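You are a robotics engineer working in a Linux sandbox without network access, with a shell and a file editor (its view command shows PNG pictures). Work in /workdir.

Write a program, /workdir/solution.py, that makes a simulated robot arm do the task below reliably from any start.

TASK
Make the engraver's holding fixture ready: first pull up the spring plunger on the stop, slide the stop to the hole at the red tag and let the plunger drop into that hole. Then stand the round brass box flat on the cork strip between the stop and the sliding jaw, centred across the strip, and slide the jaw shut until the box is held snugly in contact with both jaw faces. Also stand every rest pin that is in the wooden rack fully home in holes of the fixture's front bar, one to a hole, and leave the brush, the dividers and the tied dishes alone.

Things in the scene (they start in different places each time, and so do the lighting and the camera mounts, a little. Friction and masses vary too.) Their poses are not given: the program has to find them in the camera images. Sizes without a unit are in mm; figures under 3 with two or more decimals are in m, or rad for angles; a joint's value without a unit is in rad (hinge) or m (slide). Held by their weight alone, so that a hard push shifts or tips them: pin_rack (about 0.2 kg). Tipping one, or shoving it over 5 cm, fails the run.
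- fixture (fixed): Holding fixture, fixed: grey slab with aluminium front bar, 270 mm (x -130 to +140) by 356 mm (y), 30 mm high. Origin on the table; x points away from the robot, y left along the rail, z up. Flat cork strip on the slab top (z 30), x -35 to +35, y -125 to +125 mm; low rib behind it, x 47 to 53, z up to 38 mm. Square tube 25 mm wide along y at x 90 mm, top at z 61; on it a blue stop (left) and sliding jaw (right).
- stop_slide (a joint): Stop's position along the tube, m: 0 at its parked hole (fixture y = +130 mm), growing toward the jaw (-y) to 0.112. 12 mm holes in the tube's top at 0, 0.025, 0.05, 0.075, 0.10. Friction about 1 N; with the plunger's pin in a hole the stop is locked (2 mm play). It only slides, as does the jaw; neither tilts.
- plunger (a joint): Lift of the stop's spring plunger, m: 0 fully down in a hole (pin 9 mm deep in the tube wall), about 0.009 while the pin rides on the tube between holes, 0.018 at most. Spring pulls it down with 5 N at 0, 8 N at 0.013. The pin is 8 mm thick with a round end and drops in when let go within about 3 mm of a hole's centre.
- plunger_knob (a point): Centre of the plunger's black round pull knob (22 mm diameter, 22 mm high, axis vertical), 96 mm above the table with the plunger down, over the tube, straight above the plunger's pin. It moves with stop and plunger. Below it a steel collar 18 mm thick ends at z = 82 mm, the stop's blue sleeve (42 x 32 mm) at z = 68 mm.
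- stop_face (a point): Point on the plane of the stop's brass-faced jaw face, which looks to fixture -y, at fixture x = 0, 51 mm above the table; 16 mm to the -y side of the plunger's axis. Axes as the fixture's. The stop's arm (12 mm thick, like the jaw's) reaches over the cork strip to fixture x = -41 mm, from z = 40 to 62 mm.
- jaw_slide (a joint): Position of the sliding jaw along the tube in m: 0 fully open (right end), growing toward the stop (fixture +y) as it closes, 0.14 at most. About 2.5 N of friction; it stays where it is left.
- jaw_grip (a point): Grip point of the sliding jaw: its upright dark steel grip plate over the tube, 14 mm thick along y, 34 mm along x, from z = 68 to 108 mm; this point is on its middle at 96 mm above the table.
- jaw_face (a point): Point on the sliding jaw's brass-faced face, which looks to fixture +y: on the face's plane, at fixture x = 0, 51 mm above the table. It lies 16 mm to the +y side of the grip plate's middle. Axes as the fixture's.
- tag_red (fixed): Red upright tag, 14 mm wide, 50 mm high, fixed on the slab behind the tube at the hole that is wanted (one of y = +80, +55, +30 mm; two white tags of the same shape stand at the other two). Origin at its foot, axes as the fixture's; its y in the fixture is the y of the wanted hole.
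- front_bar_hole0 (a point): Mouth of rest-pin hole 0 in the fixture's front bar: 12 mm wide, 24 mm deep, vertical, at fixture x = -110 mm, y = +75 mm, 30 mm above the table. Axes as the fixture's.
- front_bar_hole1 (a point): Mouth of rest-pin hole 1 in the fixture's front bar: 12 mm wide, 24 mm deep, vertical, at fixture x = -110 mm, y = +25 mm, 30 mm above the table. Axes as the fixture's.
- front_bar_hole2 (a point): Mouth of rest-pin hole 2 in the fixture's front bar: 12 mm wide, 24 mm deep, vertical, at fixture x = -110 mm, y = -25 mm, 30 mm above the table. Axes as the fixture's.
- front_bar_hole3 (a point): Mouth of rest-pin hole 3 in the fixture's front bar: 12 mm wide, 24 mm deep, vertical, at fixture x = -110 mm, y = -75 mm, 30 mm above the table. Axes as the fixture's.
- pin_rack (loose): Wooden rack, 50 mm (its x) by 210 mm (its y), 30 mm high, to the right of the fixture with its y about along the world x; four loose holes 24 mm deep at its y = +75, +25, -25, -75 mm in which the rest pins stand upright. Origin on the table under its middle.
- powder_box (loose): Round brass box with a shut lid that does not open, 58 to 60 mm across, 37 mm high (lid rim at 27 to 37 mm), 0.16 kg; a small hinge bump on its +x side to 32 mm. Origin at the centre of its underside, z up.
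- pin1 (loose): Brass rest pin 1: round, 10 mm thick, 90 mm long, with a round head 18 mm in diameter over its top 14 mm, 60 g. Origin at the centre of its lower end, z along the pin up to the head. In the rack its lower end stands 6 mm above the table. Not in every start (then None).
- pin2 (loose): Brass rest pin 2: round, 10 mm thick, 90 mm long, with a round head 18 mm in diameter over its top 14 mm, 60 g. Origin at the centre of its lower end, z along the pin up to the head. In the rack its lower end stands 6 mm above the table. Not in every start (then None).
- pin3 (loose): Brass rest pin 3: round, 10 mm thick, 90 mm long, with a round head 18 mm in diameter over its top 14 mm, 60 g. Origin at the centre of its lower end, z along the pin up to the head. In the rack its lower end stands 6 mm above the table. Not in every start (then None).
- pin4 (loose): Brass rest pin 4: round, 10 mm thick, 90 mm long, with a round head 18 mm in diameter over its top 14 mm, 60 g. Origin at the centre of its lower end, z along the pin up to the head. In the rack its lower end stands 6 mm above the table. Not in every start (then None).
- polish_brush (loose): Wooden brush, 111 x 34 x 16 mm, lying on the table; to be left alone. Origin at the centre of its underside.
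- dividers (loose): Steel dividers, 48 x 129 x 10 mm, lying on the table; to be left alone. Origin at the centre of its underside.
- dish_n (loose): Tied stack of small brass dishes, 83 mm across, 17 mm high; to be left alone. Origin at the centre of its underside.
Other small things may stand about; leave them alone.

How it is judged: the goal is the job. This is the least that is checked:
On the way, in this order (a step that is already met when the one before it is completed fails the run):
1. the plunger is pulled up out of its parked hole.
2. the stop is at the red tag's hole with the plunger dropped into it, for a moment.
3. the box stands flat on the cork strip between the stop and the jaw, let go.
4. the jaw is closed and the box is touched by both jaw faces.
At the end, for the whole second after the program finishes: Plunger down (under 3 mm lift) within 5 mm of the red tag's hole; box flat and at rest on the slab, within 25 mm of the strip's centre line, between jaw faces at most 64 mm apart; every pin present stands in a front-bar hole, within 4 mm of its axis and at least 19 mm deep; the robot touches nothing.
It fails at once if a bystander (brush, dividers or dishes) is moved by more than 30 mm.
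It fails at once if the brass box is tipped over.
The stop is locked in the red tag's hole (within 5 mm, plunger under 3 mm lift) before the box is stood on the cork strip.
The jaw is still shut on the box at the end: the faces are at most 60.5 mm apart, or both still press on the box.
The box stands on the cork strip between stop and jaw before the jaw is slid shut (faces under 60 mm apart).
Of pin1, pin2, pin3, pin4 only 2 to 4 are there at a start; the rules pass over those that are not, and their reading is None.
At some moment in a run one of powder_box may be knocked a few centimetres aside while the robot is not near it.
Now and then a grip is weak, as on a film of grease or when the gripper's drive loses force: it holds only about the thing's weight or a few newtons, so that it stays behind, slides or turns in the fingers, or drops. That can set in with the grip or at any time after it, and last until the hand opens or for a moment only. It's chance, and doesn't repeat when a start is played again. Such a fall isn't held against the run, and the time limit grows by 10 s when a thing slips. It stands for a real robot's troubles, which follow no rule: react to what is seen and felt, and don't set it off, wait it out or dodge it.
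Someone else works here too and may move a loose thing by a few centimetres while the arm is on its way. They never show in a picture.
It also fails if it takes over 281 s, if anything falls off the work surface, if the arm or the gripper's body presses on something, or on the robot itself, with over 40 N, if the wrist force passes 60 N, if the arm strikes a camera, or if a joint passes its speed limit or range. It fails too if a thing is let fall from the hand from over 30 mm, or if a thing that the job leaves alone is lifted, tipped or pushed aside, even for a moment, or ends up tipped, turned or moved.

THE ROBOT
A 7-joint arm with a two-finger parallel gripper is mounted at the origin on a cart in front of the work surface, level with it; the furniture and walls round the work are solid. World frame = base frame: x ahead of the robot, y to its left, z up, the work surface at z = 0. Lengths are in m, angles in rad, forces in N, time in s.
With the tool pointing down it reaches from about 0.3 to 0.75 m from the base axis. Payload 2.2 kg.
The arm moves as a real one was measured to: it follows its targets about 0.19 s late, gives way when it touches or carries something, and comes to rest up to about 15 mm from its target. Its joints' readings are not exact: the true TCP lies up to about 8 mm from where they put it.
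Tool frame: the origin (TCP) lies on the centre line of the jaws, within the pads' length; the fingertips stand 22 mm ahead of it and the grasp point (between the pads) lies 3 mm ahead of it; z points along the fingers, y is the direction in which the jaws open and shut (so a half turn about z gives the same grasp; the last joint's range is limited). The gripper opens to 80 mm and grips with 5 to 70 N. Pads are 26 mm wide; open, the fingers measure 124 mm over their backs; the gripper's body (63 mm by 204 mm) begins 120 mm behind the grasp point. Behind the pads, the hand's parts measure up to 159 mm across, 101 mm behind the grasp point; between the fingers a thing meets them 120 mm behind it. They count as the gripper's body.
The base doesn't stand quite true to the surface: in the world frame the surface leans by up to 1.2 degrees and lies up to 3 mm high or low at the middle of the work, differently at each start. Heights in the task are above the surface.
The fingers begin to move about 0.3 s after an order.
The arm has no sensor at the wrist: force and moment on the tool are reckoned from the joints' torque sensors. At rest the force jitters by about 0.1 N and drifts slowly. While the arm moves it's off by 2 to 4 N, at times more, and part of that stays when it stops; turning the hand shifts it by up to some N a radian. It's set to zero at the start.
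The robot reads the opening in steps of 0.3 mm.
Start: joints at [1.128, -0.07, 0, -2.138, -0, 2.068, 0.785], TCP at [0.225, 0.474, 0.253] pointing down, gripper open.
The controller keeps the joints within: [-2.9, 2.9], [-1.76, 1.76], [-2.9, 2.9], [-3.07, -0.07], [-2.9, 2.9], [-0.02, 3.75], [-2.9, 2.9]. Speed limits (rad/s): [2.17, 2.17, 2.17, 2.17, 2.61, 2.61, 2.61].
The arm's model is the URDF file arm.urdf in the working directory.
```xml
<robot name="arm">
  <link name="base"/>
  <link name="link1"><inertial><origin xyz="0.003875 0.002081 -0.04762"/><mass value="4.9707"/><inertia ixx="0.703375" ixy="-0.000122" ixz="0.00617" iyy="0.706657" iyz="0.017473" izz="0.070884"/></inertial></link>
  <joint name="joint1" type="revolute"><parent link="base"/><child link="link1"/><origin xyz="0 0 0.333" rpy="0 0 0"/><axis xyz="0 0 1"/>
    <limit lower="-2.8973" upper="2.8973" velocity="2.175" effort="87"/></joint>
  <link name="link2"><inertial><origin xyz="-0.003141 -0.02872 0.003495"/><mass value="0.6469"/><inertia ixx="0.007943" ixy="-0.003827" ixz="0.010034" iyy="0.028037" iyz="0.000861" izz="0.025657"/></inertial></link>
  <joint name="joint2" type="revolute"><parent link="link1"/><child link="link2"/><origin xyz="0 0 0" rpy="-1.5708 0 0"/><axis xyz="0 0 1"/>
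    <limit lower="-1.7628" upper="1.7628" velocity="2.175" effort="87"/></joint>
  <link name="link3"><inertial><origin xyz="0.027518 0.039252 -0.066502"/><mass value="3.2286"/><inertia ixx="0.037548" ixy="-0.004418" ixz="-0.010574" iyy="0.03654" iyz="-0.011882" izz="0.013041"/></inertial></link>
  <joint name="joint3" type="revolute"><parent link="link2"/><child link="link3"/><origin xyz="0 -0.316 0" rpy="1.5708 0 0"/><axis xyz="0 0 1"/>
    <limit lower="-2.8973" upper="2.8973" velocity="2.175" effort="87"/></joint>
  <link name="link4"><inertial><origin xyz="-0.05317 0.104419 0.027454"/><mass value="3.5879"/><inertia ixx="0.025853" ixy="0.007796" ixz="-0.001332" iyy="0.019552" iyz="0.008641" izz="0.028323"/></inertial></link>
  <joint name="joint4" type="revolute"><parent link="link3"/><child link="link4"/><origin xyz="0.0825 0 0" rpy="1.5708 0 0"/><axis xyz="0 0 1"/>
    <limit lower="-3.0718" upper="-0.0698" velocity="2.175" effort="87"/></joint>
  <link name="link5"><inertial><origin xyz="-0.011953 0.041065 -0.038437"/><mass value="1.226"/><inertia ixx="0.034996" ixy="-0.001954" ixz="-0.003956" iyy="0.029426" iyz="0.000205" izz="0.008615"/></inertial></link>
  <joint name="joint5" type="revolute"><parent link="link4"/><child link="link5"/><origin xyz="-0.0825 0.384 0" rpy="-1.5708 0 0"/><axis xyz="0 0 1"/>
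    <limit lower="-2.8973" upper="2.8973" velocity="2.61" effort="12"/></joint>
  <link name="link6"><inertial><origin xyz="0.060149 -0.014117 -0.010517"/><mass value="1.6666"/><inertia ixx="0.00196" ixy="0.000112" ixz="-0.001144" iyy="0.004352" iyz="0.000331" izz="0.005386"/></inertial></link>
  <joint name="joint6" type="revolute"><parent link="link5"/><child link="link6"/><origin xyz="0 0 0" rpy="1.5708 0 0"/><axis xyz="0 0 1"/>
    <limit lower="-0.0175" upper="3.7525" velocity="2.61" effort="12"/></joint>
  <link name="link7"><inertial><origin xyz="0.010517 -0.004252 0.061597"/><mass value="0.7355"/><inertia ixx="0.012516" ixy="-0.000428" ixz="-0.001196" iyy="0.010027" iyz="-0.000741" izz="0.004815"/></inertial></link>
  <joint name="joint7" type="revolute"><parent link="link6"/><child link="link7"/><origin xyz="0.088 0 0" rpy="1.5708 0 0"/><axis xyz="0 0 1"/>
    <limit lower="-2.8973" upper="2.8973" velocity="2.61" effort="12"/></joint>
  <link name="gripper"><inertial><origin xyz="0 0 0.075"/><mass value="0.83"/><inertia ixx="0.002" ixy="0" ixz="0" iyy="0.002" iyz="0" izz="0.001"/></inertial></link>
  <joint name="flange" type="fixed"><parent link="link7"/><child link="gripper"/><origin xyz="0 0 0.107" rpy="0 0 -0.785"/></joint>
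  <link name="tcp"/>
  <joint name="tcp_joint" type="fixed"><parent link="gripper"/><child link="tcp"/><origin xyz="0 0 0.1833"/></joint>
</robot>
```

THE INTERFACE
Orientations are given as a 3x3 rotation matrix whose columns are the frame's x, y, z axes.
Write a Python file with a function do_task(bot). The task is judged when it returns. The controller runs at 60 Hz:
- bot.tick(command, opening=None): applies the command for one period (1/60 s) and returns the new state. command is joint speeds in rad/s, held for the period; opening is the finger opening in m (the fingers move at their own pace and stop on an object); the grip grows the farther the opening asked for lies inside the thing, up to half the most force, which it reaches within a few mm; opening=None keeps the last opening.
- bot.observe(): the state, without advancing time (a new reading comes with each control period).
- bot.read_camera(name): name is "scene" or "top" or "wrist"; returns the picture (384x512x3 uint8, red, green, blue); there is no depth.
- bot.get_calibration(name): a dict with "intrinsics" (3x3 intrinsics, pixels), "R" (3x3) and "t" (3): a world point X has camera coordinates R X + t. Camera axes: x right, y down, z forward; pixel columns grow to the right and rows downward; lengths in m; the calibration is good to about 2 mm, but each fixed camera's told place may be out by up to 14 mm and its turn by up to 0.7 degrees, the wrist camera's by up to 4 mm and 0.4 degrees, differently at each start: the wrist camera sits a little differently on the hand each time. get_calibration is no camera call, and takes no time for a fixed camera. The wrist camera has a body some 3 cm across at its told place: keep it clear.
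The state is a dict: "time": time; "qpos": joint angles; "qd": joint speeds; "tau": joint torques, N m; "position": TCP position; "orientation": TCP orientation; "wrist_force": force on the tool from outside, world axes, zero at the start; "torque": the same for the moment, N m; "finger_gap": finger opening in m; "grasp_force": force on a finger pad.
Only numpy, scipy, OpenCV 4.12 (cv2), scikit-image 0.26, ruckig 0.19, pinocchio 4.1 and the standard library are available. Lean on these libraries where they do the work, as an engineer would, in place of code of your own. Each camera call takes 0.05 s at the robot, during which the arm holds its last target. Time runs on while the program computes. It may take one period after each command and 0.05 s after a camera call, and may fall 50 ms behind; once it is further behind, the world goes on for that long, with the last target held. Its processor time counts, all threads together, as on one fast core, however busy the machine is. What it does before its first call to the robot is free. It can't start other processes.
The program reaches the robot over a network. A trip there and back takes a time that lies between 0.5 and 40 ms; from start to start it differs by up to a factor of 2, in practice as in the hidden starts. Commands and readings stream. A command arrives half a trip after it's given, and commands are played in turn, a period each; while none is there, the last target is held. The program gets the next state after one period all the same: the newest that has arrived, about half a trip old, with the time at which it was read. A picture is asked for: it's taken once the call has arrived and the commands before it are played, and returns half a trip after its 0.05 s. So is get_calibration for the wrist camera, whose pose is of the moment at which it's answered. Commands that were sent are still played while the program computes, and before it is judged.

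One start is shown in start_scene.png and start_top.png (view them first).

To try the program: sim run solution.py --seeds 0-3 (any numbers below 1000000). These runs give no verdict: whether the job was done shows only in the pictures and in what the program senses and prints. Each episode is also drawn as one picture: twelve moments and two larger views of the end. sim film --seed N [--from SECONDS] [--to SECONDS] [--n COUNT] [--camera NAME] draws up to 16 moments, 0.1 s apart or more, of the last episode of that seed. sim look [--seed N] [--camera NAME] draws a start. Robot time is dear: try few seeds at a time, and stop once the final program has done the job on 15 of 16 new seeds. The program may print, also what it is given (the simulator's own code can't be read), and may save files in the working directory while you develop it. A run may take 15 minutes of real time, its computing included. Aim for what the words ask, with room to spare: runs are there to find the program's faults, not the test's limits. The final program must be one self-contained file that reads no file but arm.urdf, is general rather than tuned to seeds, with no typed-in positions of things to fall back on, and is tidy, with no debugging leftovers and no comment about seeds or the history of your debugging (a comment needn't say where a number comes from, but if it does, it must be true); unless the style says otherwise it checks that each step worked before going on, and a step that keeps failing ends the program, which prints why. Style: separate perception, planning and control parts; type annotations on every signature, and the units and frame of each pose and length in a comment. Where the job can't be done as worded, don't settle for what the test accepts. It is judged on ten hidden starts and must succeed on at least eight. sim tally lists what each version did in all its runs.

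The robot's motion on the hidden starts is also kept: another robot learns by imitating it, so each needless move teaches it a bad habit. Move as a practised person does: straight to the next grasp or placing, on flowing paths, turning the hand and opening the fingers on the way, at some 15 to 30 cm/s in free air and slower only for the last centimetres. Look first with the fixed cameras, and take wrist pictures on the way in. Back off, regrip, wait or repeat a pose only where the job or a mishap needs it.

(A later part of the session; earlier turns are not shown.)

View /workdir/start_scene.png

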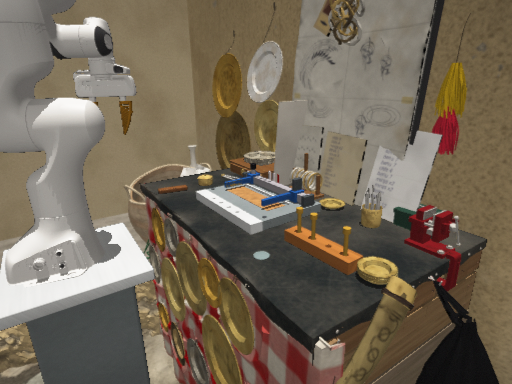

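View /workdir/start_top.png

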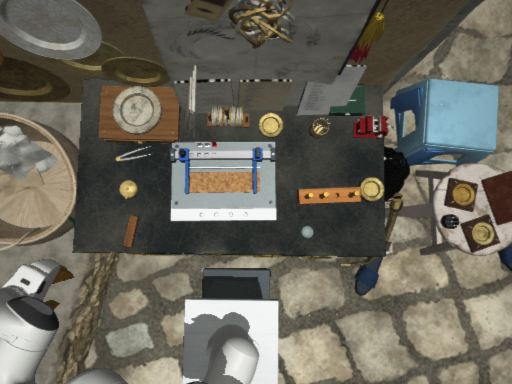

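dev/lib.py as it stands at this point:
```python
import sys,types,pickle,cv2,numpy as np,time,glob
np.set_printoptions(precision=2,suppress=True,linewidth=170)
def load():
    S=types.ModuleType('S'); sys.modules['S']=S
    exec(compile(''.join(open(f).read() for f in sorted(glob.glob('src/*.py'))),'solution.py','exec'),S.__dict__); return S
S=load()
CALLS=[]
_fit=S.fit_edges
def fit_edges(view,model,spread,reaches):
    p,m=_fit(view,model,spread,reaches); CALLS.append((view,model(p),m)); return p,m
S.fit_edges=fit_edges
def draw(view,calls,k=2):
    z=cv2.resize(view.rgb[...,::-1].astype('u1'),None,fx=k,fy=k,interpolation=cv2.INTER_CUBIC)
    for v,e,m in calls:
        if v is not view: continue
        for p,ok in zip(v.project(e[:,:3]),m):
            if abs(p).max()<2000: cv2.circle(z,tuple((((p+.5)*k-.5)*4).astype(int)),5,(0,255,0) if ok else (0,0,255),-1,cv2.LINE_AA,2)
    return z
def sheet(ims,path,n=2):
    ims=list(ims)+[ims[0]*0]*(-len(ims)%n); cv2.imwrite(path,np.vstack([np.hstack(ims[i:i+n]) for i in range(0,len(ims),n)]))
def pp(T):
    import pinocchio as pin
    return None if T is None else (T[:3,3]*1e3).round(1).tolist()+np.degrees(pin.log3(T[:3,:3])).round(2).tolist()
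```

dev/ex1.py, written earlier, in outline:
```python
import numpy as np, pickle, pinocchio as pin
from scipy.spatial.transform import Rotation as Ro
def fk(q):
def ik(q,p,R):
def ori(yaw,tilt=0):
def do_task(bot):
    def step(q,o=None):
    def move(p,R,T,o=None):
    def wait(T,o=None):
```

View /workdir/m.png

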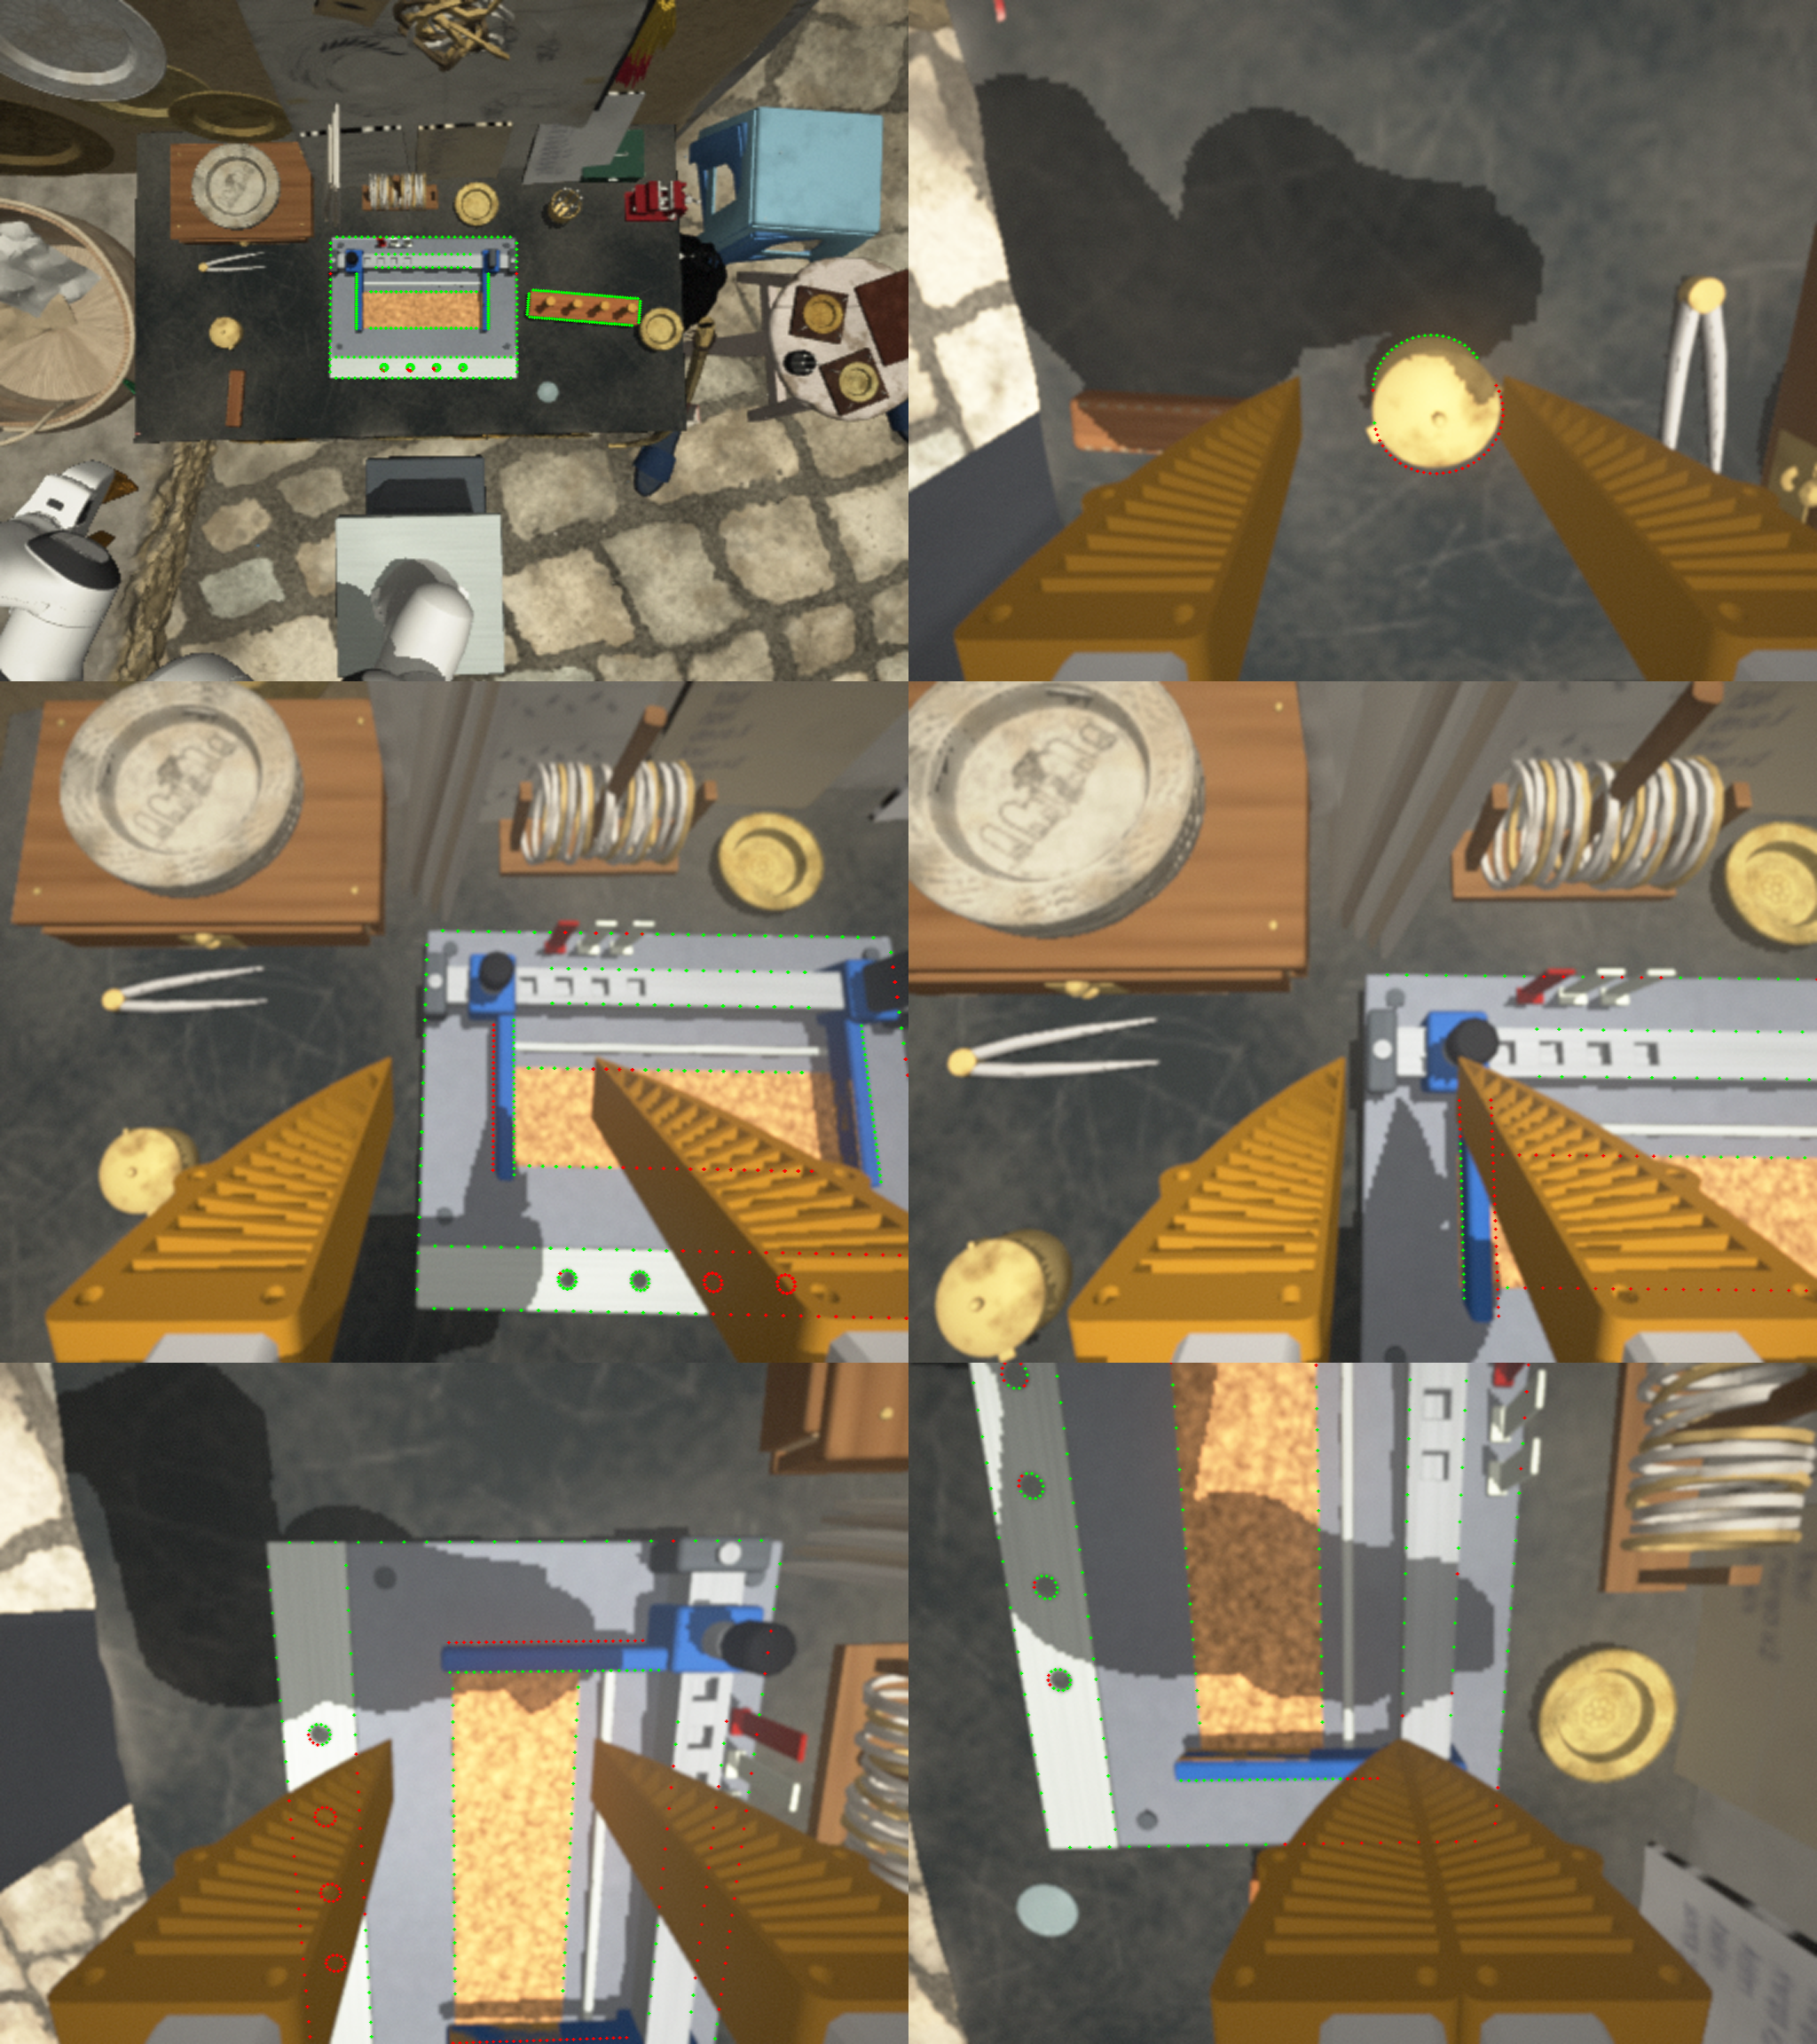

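View /workdir/m2.png

```bash
cd /workdir; cat > dev/ba.py <<'E'
import sys; sys.path.insert(0,'dev')
from lib import *
import pinocchio as pin
from scipy.optimize import least_squares
from ex1 import fk
d=pickle.load(open('data/cal0.pkl','rb')); log,pics=pickle.load(open('data/ex1.pkl','rb'))
def T(s): M=np.eye(4); M[:3,:3]=s['orientation']; M[:3,3]=s['position']; return M
W=S.WristCamera(*d['wrist'],T(d['s']),d['s']['finger_gap'])
F=S.make_pose((.5526,-.02,.003),np.radians([-.7,.8,-.7])); F0=F; obs=[]
for p in pics:
    if p[0] in('top','scene','box','box2'): continue
    v=W.view(p[1],T(p[3]),p[3]['finger_gap']); F=S.fit_fixture(v,F,[.003,.003,.003,.006,.006,.006],(8,6,3,2))
    e=S.fixture_edges(S.local(F,v.eye)); f,l,_,ok=S.find_edges(v,S.placed(F,e),2); obs.append((p[3]['qpos'],e[ok],f[ok],l[ok],np.linalg.inv(v.camera)@F))
K=W.intrinsics
def proj(C,e,k):
    c=S.apply(C,e); x=c[:,:2]/c[:,2:]; x=x*(1+k[3]*(x**2).sum(1))[:,None]; return x*K[0,0]*(1+k[0])+K[:2,2]+k[1:3]
def pts(e,g):
    P=e[:,:3].copy(); n=np.c_[e[:,4],-e[:,3],0*e[:,3]]
    hole=(abs(e[:,0]+.11)<.0061)&(abs(e[:,1])<.09); cork=e[:,7]==0; tube=e[:,2]>.05; bar=abs(e[:,0]+.09)<1e-6; slab=~(hole|cork|tube|bar)
    for i,m in enumerate((hole,cork,tube,bar,slab)): P[m]+=n[m]*g[i]
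    return P
def r1(x,use): 
    return np.concatenate([((proj(o[4]@S.make_pose(x[9+6*i:12+6*i],x[12+6*i:15+6*i]),pts(o[1],x[4:9]),x[:4]*use)-o[2])*o[3]).sum(1) for i,o in enumerate(obs)])
np.set_printoptions(precision=4)
for use in ([0,0,0,0],[0,0,0,1],[1,1,1,1]):
    r=least_squares(r1,np.zeros(9+6*len(obs)),args=(np.array(use),),loss='cauchy',f_scale=.3,x_scale='jac'); print(use,np.median(abs(r.fun)),r.cost,r.x[:4]*use,r.x[4:9]*1e3)
def r2(x,use):
    out=[]
    for o in obs:
        p,R=fk(o[0]+x[9:16]); M=np.eye(4); M[:3,:3]=R; M[:3,3]=p
        C=np.linalg.inv(M@W.mount@S.make_pose(x[16:19],x[19:22]))@F0@S.make_pose(x[22:25],x[25:28]); out.append(((proj(C,pts(o[1],x[4:9]),x[:4]*use)-o[2])*o[3]).sum(1))
    return np.r_[np.concatenate(out),x[9:16]/.05,x[16:19]/.005,x[19:22]/.02]
for use in ([0,0,0,0],[0,0,0,1],[1,1,1,1]):
    r=least_squares(r2,np.zeros(28),args=(np.array(use),),loss='cauchy',f_scale=.3,x_scale='jac'); print(use,np.median(abs(r.fun)),r.cost,r.x[:4]*use,r.x[4:9]*1e3,'\n  dq',r.x[9:16],'mount',r.x[16:22]*1e3,pp(F0@S.make_pose(r.x[22:25],r.x[25:28])))
E
python dev/ba.py
```

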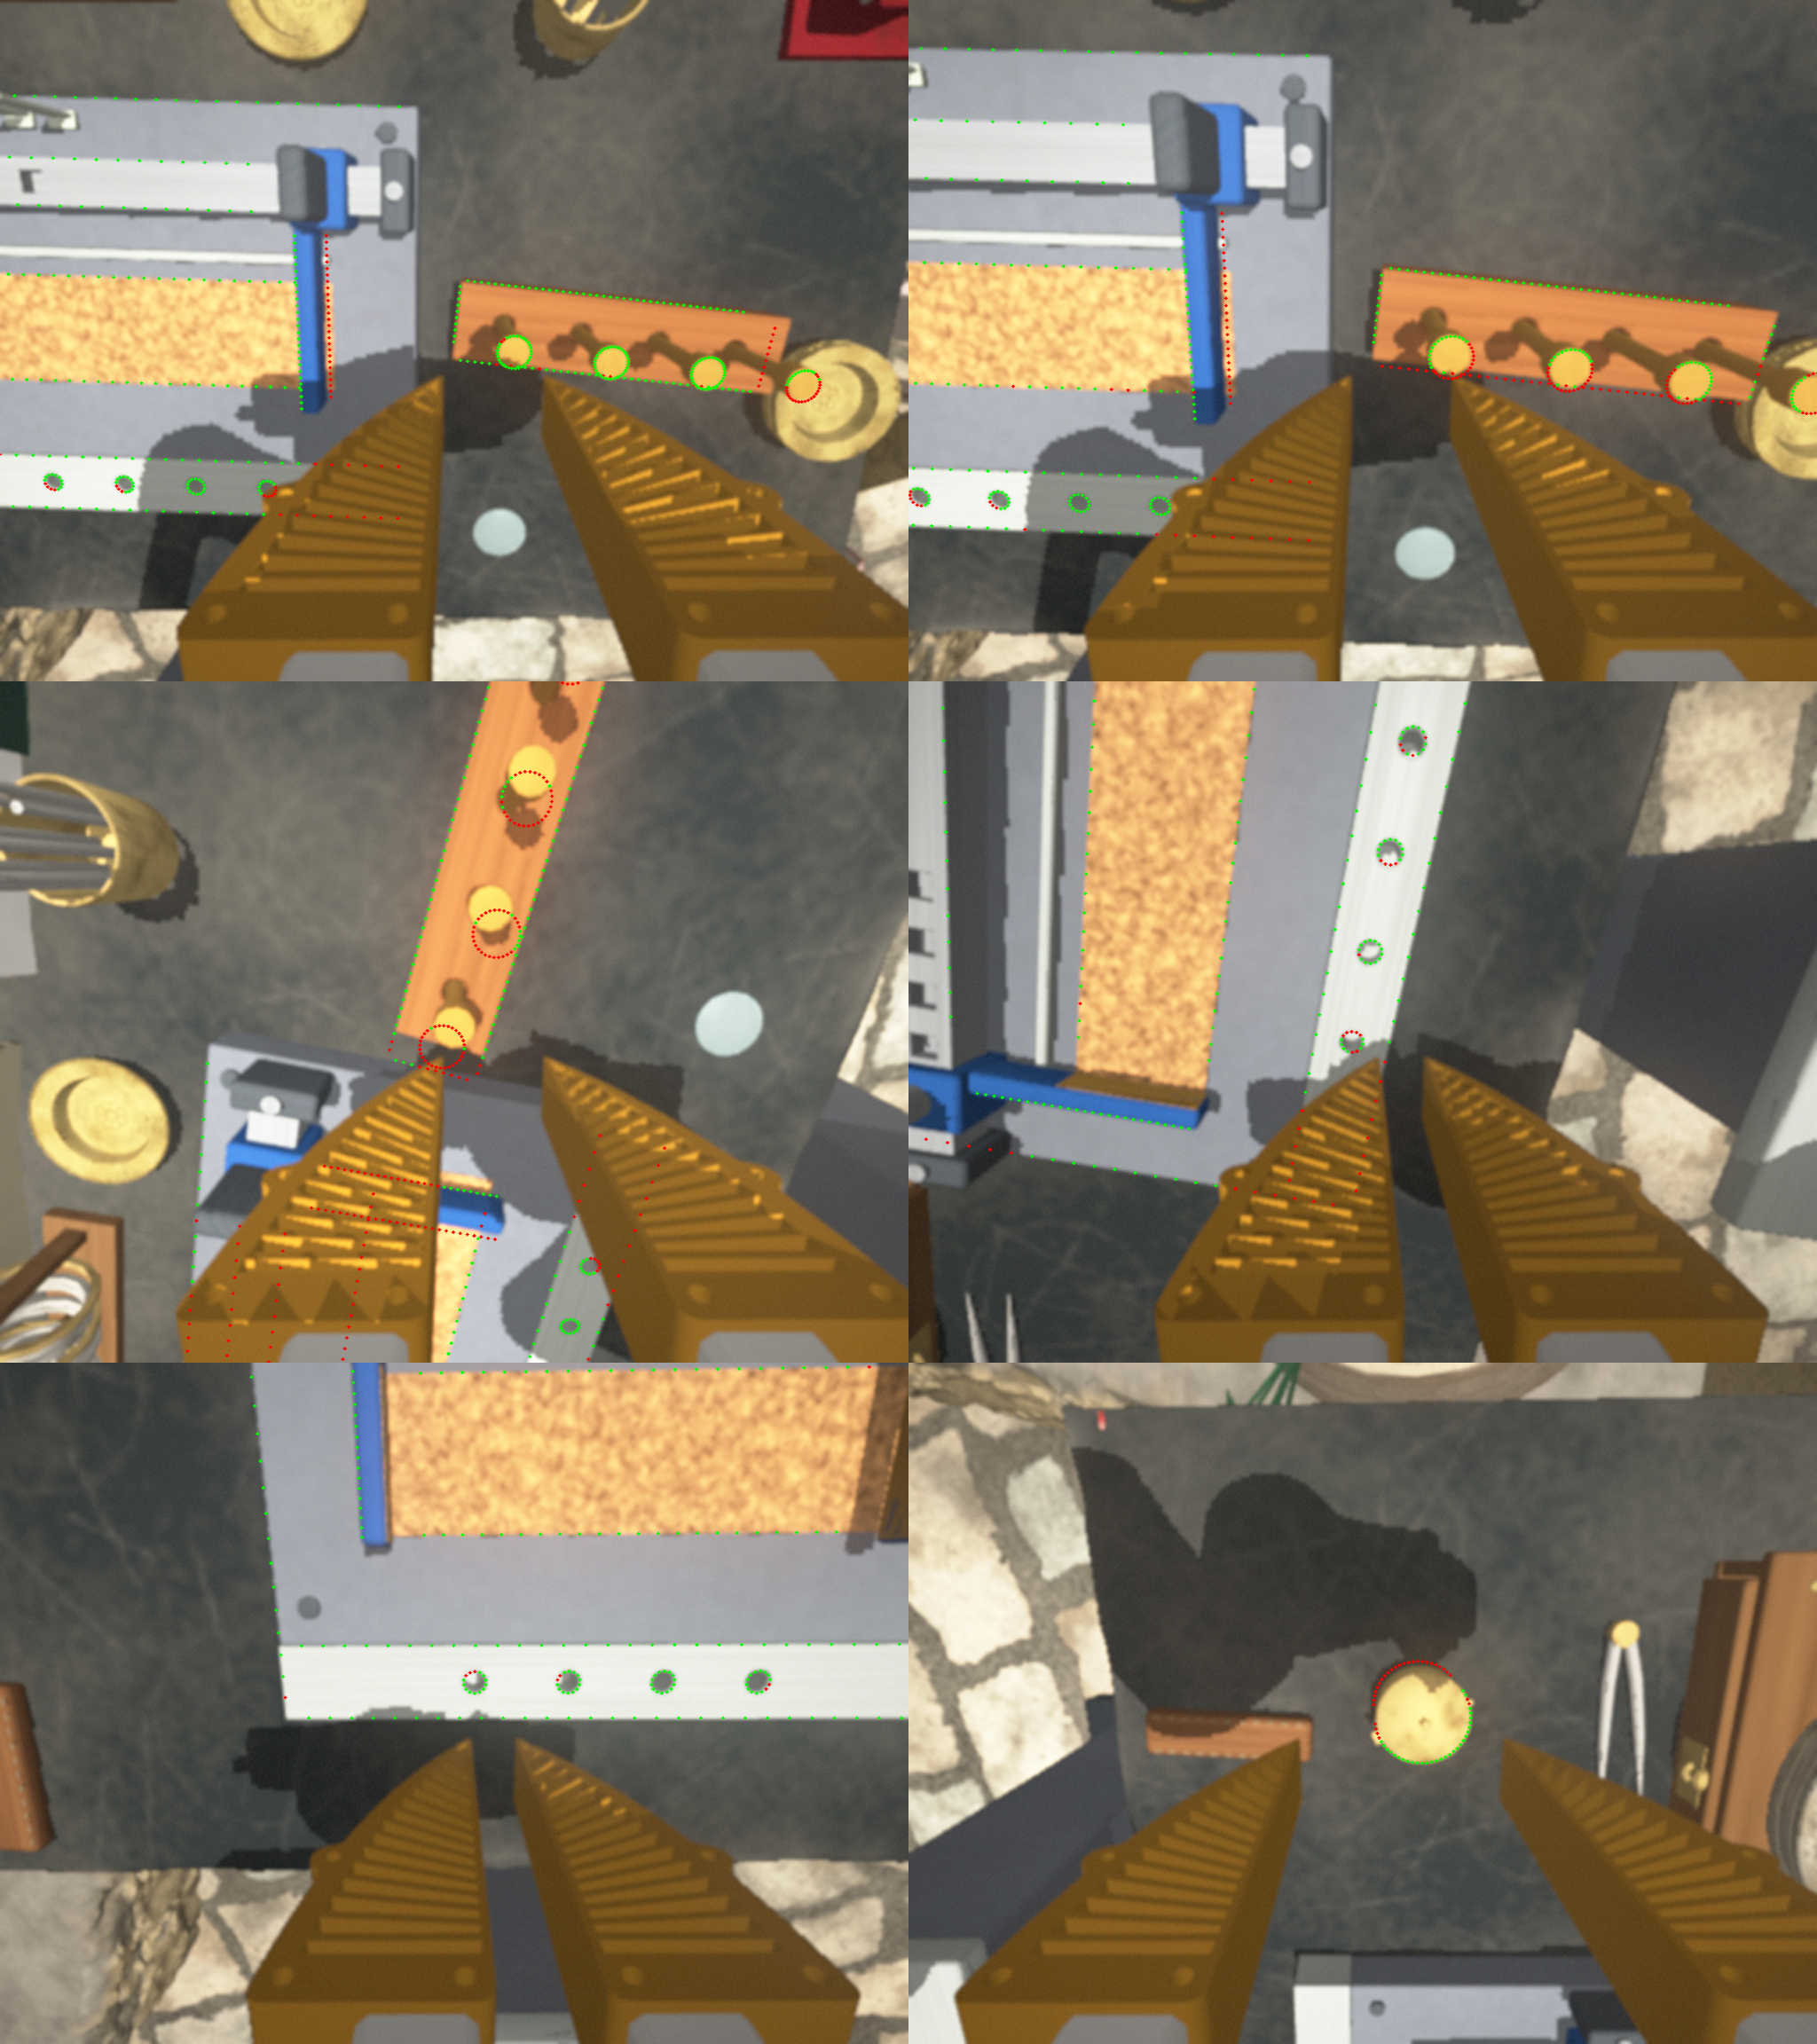

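```text
[0, 0, 0, 0] 0.17605345172034242 34.390050790433634 [-0.  0. -0. -0.] [-0.0085  0.5128  0.319  -0.4606  0.7387]
[0, 0, 0, 1] 0.17443540572778332 34.28867333298933 [ 0.  0. -0. -0.] [-0.0072  0.5008  0.3434 -0.4557  0.7358]
[1, 1, 1, 1] 0.15097997134986396 29.56785782062802 [-0.0401 -2.1808  1.5145 -0.0055] [-0.0692  0.6112  0.3209 -0.5745  1.0322]
[0, 0, 0, 0] 0.22681244065345785 40.8728579900011 [ 0.  0.  0. -0.] [ 0.0317  0.4817  0.2318 -0.32    0.509 ] 
  dq [-0.     -0.0022 -0.0051 -0.0059  0.026  -0.0063 -0.0117] mount [-0.5842 -0.3063  1.0979  2.4471  1.9452 -0.1225] [546.0, -20.0, -2.0, 0.05, 1.37, -1.42]
[0, 0, 0, 1] 0.2245412074263326 40.84873968099453 [-0.      0.     -0.      0.0006] [ 0.0353  0.4821  0.2319 -0.3226  0.5086] 
  dq [-0.     -0.0016 -0.0052 -0.0056  0.026  -0.0064 -0.0116] mount [-0.5628 -0.284   1.0181  2.5057  1.8953 -0.144 ] [545.9, -20.1, -2.2, 0.05, 1.39, -1.42]
[1, 1, 1, 1] 0.21524337456595638 39.01151771971177 [-0.0121  0.7661 -0.2358 -0.0001] [-0.0231  0.5315  0.2796 -0.4647  0.7326] 
  dq [ 0.      0.0003 -0.0036 -0.0004  0.0249 -0.01   -0.0087] mount [ 0.2065  0.3891  4.3774  5.6458  2.1639 -0.7142] [547.0, -19.4, -1.7, 0.05, 1.41, -1.43]
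```

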